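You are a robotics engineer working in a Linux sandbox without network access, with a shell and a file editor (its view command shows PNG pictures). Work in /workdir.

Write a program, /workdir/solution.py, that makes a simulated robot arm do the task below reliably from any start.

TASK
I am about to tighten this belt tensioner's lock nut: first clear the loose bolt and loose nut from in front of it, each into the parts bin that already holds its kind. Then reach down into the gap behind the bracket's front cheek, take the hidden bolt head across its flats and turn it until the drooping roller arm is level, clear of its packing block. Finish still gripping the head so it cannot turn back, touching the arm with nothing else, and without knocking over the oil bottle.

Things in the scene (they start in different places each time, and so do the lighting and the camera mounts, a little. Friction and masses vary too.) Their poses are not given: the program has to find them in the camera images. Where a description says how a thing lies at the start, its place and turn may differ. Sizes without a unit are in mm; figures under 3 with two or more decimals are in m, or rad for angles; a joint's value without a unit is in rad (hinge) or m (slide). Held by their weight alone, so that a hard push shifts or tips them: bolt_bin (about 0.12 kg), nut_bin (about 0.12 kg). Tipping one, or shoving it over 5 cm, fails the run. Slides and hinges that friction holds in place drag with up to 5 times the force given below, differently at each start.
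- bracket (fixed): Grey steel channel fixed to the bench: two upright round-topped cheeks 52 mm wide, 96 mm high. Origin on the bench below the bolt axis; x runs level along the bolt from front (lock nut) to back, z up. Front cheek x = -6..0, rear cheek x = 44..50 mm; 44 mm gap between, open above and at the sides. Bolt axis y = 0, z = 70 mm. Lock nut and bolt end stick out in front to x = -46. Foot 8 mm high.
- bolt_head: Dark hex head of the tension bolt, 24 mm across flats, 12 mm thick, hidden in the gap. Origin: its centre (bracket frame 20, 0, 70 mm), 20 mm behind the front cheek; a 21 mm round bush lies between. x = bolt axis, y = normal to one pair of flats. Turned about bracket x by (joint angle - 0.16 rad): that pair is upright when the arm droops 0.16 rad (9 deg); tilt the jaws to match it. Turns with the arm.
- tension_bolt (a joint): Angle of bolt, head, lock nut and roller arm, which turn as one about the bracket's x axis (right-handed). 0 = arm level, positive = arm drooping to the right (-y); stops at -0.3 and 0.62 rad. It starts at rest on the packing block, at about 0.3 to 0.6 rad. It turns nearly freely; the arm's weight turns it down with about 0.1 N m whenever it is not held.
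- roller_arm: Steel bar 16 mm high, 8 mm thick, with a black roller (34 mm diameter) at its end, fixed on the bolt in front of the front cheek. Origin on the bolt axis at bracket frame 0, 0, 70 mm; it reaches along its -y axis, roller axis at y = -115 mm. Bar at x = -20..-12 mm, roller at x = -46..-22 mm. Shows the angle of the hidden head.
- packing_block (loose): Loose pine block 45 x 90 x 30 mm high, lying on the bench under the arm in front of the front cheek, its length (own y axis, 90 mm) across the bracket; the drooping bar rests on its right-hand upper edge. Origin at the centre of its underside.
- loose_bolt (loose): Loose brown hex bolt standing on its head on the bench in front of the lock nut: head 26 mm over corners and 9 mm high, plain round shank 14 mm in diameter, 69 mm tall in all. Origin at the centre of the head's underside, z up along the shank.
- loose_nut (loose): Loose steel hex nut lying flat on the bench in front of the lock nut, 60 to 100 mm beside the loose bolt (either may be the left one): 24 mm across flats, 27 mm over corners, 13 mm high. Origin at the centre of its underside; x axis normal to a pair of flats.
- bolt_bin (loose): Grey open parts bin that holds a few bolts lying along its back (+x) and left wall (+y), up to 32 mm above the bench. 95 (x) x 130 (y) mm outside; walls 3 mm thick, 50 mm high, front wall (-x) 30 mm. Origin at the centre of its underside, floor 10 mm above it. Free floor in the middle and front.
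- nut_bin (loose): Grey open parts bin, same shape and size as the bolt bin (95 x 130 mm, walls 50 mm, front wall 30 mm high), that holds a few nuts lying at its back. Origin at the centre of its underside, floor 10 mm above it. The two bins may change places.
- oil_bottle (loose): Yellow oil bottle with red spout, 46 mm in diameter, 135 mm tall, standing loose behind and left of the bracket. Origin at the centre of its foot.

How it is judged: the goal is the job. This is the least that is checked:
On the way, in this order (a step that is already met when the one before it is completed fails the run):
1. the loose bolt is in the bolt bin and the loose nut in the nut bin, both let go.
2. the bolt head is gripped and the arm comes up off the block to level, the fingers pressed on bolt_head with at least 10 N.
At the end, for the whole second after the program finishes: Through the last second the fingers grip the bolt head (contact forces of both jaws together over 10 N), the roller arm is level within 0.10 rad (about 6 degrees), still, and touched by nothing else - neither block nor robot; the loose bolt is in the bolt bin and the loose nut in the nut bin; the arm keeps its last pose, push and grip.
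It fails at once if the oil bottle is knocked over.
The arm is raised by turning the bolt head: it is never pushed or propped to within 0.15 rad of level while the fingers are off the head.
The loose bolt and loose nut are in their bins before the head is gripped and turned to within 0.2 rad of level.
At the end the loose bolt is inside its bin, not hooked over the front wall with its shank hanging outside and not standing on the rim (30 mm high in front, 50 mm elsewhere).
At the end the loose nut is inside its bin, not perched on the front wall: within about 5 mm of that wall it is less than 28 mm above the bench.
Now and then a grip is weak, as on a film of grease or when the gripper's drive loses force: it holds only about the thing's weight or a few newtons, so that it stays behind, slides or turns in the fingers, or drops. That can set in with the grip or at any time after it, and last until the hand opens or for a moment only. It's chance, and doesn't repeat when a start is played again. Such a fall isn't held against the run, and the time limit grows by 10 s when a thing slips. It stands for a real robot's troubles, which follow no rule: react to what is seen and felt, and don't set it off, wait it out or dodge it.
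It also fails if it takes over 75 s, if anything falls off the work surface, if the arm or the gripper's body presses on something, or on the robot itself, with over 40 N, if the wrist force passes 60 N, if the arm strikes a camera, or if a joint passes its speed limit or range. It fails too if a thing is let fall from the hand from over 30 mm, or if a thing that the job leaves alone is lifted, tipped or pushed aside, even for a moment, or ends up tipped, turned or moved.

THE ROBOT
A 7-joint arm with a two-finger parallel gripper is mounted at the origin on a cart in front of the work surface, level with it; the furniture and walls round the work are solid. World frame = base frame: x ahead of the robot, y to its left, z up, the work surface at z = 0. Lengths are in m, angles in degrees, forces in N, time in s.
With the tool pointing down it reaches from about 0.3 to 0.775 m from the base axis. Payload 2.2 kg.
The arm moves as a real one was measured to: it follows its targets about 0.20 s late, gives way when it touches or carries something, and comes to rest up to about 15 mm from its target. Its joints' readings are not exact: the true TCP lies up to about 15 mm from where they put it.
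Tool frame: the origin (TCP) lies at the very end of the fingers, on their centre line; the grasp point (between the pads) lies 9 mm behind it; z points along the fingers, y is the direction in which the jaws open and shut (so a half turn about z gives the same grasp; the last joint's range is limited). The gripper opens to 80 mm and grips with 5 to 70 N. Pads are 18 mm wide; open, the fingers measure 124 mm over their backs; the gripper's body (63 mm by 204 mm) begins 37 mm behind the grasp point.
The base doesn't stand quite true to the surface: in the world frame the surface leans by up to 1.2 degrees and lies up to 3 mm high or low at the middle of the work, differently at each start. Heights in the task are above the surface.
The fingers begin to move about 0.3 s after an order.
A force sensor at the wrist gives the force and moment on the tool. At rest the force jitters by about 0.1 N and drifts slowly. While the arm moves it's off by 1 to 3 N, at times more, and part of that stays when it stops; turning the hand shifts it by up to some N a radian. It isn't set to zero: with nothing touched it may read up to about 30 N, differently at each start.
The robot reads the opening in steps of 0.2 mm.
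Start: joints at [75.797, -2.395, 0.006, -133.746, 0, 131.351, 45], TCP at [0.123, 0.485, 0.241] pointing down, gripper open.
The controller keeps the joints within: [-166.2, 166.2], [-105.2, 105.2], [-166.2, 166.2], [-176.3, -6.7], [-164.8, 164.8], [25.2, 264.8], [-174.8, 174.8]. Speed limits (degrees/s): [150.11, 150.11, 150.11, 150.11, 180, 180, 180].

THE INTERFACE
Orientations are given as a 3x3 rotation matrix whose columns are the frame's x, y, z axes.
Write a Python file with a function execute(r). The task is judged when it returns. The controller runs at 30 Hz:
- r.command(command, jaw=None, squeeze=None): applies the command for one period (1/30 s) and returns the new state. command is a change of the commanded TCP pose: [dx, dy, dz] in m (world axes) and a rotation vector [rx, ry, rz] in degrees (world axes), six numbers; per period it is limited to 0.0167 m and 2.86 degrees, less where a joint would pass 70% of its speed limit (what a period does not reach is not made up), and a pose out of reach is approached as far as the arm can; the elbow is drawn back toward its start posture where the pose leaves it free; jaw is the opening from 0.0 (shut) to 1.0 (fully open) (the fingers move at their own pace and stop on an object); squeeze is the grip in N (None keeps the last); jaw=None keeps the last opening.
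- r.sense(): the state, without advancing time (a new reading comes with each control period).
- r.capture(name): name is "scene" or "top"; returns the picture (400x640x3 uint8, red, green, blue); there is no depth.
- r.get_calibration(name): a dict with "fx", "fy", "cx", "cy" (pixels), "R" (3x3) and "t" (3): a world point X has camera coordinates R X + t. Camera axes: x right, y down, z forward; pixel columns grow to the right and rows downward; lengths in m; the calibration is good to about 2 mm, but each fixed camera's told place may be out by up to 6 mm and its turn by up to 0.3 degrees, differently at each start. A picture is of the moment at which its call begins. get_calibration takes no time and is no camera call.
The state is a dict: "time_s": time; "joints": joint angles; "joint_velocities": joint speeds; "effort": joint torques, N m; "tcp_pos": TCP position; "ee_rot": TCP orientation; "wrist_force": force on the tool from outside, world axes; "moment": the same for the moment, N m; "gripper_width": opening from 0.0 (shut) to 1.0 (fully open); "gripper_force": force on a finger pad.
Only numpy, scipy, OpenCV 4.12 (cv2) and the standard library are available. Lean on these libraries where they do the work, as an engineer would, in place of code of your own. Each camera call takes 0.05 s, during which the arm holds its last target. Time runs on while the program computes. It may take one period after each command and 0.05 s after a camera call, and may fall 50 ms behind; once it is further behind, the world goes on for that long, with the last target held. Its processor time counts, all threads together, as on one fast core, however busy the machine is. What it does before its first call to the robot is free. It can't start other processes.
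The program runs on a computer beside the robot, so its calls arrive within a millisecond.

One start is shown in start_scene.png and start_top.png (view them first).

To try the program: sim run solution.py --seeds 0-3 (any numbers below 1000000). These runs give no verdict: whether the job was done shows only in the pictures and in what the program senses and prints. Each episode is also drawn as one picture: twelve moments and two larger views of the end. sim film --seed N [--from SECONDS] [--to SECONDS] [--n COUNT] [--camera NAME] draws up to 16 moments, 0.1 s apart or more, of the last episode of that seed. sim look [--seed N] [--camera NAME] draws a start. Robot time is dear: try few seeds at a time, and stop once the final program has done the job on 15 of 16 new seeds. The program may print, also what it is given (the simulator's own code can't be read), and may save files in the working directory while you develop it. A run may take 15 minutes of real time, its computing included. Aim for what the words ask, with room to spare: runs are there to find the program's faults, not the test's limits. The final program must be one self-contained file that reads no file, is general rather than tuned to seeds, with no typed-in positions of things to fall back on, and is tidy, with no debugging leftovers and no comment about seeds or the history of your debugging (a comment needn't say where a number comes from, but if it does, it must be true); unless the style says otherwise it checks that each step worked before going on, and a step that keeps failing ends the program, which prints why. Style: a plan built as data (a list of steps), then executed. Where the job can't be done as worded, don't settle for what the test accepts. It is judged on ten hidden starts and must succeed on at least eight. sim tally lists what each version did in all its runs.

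```bash
cd /workdir; ls -la; sim --help; nproc; python3 -V
```

View /workdir/start_scene.png

View /workdir/start_top.png

```text
total 736
drwxr-xr-x  3 agent agent   4096 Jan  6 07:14 .
drwxr-xr-x 23 root  root    4096 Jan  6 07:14 ..
drwxr-xr-x  2 agent agent   4096 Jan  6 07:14 pics
-rw-r--r--  1 agent agent 341534 Jan  1  1970 start_scene.png
-rw-r--r--  1 agent agent 393813 Jan  1  1970 start_top.png
usage: sim [-h] {run,look,film,tally} ...

positional arguments:
  {run,look,film,tally}

options:
  -h, --help            show this help message and exit
4
Python 3.13.15
```

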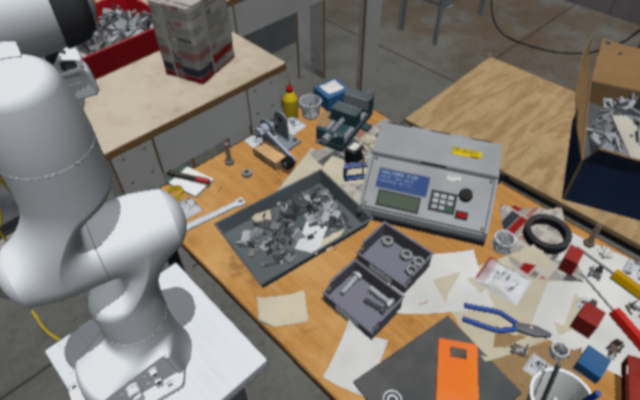

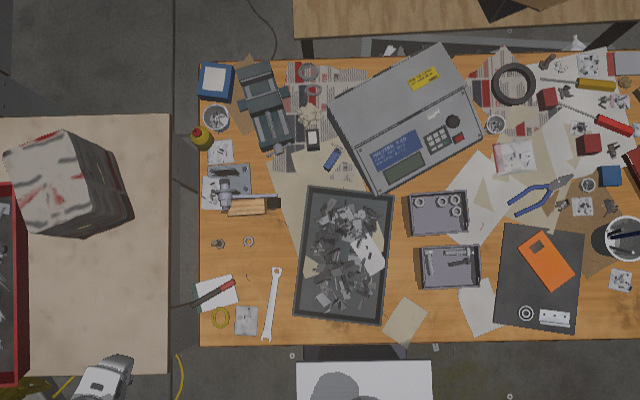

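```bash
cd /workdir; for c in run look film tally; do sim $c --help; done; ls pics; sim look --seed 1; python3 -c "import cv2,scipy,numpy;print(cv2.__version__,scipy.__version__,numpy.__version__)"; pip list 2>/dev/null
```

```text
usage: sim run [-h] [--seeds SEEDS] [--film] program

positional arguments:
  program

options:
  -h, --help     show this help message and exit
  --seeds SEEDS
  --film
usage: sim look [-h] [--seed SEED] [--camera CAMERA]

options:
  -h, --help       show this help message and exit
  --seed SEED
  --camera CAMERA
usage: sim film [-h] [--seed SEED] [--from START] [--to STOP] [--n N]
                [--camera CAMERA]

options:
  -h, --help       show this help message and exit
  --seed SEED
  --from START
  --to STOP
  --n N
  --camera CAMERA
usage: sim tally [-h] [program]

positional arguments:
  program

options:
  -h, --help  show this help message and exit
picture: /workdir/pics/look_1.png
4.12.0 1.16.1 2.3.5
```

```bash
cd /workdir; mkdir -p data; cat > grab.py <<'E'
import numpy as np, pickle, os, time
def execute(r):
    d={'state':r.sense()}
    for n in('scene','top'):
        d[n]=r.capture(n); d[n+'_cal']=r.get_calibration(n)
    d['top2']=r.capture('top'); d['scene2']=r.capture('scene')
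    k=len(os.listdir('/workdir/data'))
    pickle.dump(d,open('/workdir/data/g_%d.pkl'%time.time_ns(),'wb'))
    print(d['state'],d['scene_cal'],d['top_cal'])
E
time sim run grab.py --seeds 0-1; ls data pics
```

View /workdir/pics/look_1.png

```text
seed 0: ran (1.5 s)
  peaks (forces smoothed over 0.04 s; joint_speed as a share of its limit): {'wrist_N': 0.02, 'joint_speed': 0.0}
  printed:
    {'time_s': 0.0, 'joints': array([ 7.57963969e+01, -2.42975971e+00,  6.10908166e-03, -1.33822177e+02,
           -1.95280652e-05,  1.31342075e+02,  4.50004806e+01]), 'joint_velocities': array([-0.04372245, -0.02868499, -0.04259316,  0.02510064,  0.05397489,
            0.08642786, -0.00740168]), 'effort': array([ -0.14225216, -26.98280715,  -0.10365827,  20.69906059,
             0.45224134,   2.27235371,   0.08593077]), 'tcp_pos': array([0.12250122, 0.48420713, 0.24092197]), 'ee_rot': array([[ 2.45274022e-01,  9.69453769e-01, -2.10866570e-04],
           [ 9.69453393e-01, -2.45274113e-01, -8.52962943e-04],
           [-8.78628250e-04,  4.78434013e-06, -9.99999614e-01]]), 'wrist_force': array([  7.68727291,  14.79504078, -24.78297483]), 'moment': array([ 0.3923779 , -0.49588972, -0.17545801]), 'gripper_force': 0.0, 'gripper_width': 1.0002857142857142} {'fx': 493.64427271055996, 'fy': 493.64427271055996, 'cx': 322.39012691900587, 'cy': 186.16876765265286, 'R': array([[ 0.70414134, -0.70927512, -0.03337329],
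           [-0.50294643, -0.46502549, -0.7285576 ],
           [ 0.50122835,  0.5297925 , -0.68417106]]), 't': array([-0.31237798,  0.33379687,  0.94009631])} {'fx': 572.5162961858637, 'fy': 572.5162961858637, 'cx': 321.5482364912787, 'cy': 200.09518228056228, 'R': array([[ 0.00265114, -0.99995431, -0.00918427],
           [-0.9931793 , -0.00156237, -0.11658663],
           [ 0.11656695,  0.00943071, -0.99313806]]), 't': array([0.08650655, 0.53747357, 1.32565941])}
seed 1: ran (1.5 s)
  peaks (forces smoothed over 0.04 s; joint_speed as a share of its limit): {'wrist_N': 0.03, 'joint_speed': 0.0}
  printed:
    {'time_s': 0.0, 'joints': array([ 7.57959712e+01, -2.42906210e+00,  5.77519994e-03, -1.33821652e+02,
            6.48055954e-05,  1.31342819e+02,  4.50000041e+01]), 'joint_velocities': array([-0.04008606, -0.00982611,  0.0551189 ,  0.01853731,  0.0195416 ,
            0.00368371,  0.02258786]), 'effort': array([ -0.49321066, -26.56345677,  -0.43918776,  20.94425744,
             0.52094322,   2.32616773,   0.0844146 ]), 'tcp_pos': array([0.12250881, 0.48421087, 0.24092097]), 'ee_rot': array([[ 2.45279750e-01,  9.69452320e-01, -2.09746364e-04],
           [ 9.69451953e-01, -2.45279840e-01, -8.42970339e-04],
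           [-8.68666106e-04,  3.42453166e-06, -9.99999623e-01]]), 'wrist_force': array([  2.2087803 , -14.09021149,  -6.3902385 ]), 'moment': array([-0.16792468,  0.03625783, -0.14776774]), 'gripper_force': 0.0, 'gripper_width': 1.0002857142857142} {'fx': 493.64427271055996, 'fy': 493.64427271055996, 'cx': 322.39012691900587, 'cy': 186.16876765265286, 'R': array([[ 0.71078485, -0.7032651 , -0.01425076],
           [-0.49470926, -0.48539144, -0.72087301],
           [ 0.50004764,  0.5194356 , -0.69292064]]), 't': array([-0.32617399,  0.35777051,  0.92315643])} {'fx': 572.5162961858637, 'fy': 572.5162961858637, 'cx': 321.5482364912787, 'cy': 200.09518228056228, 'R': array([[-0.01914529, -0.99979693,  0.00628947],
           [-0.99692987,  0.01861194, -0.07605538],
           [ 0.07592288, -0.00772626, -0.99708376]]), 't': array([0.08003211, 0.50291521, 1.34090751])}
2 run
data:
g_1799219744288353713.pkl
g_1799219746355935884.pkl

pics:
look_1.png

real	0m17.269s
user	0m0.052s
sys	0m0.004s
```

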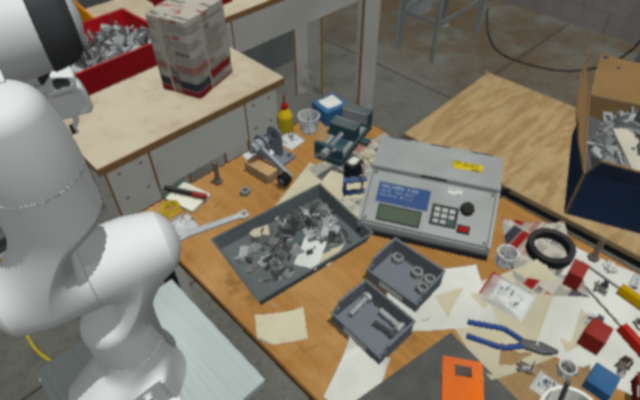

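```bash
cd /workdir; sed -i '/print(d/d' grab.py; sim run grab.py --seeds 2-19 | grep -c ran; cd data; i=0; for f in $(ls g_*|sort); do echo $f; done | wc -l; cd ..
cat > mont.py <<'E'
import pickle,glob,cv2,numpy as np
fs=sorted(glob.glob('data/g_*.pkl'))
D=[pickle.load(open(f,'rb')) for f in fs]
def mont(name,x0,y0,x1,y1,s,idx,cols,out):
    t=[cv2.resize(D[i][name][y0:y1,x0:x1,::-1],None,fx=s,fy=s,interpolation=cv2.INTER_CUBIC) for i in idx]
    for a,i in zip(t,idx): cv2.putText(a,str(i),(5,20),0,.7,(0,255,0),2)
    cv2.imwrite(out,np.vstack([np.hstack(t[i:i+cols]) for i in range(0,len(t),cols)]))
mont('top',170,100,320,290,2.6,range(20),5,'pics/m1.png')
mont('top',370,160,520,320,2.6,range(20),5,'pics/m2.png')
mont('scene',190,70,340,210,2.6,range(20),5,'pics/m3.png')
mont('scene',300,200,460,370,2.4,range(20),5,'pics/m4.png')
for d in D:
  for n in('top','scene'):
    c=d[n+'_cal'];print(n,np.round(-c['R'].T@c['t'],3),np.abs(d[n].astype(int)-d[n+'2']).mean().round(2),end=' ')
  print()
E
python3 mont.py
```

View /workdir/pics/m1.png

View /workdir/pics/m2.png

View /workdir/pics/m3.png

View /workdir/pics/m4.png

```text
18
20
top [0.401 0.081 1.375] 1.4 scene [-0.053 -0.535  0.893] 0.56 
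top [0.379 0.075 1.38 ] 1.37 scene [-0.083 -0.564  0.876] 0.54 
top [0.352 0.064 1.391] 1.4 scene [-0.096 -0.548  0.875] 0.57 
top [0.36  0.053 1.4  ] 1.4 scene [-0.091 -0.567  0.877] 0.57 
top [0.355 0.054 1.398] 1.42 scene [-0.076 -0.542  0.87 ] 0.56 
top [0.397 0.083 1.374] 1.38 scene [-0.062 -0.529  0.916] 0.56 
top [0.383 0.054 1.405] 1.44 scene [-0.053 -0.53   0.914] 0.54 
top [0.364 0.087 1.392] 1.39 scene [-0.092 -0.534  0.905] 0.53 
top [0.367 0.066 1.37 ] 1.46 scene [-0.106 -0.562  0.862] 0.55 
top [0.371 0.083 1.398] 1.4 scene [-0.075 -0.516  0.892] 0.55 
top [0.387 0.064 1.407] 1.35 scene [-0.085 -0.54   0.884] 0.54 
top [0.345 0.085 1.367] 1.4 scene [-0.103 -0.525  0.897] 0.59 
top [0.341 0.084 1.401] 1.4 scene [-0.079 -0.531  0.895] 0.59 
top [0.395 0.056 1.381] 1.35 scene [-0.069 -0.541  0.886] 0.58 
top [0.342 0.084 1.369] 1.37 scene [-0.086 -0.532  0.878] 0.55 
top [0.354 0.041 1.367] 1.34 scene [-0.105 -0.555  0.863] 0.57 
top [0.37  0.064 1.369] 1.41 scene [-0.079 -0.562  0.873] 0.55 
top [0.357 0.085 1.405] 1.4 scene [-0.084 -0.552  0.907] 0.58 
top [0.326 0.061 1.394] 1.43 scene [-0.092 -0.545  0.89 ] 0.54 
top [0.344 0.055 1.397] 1.41 scene [-0.089 -0.568  0.883] 0.58
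```

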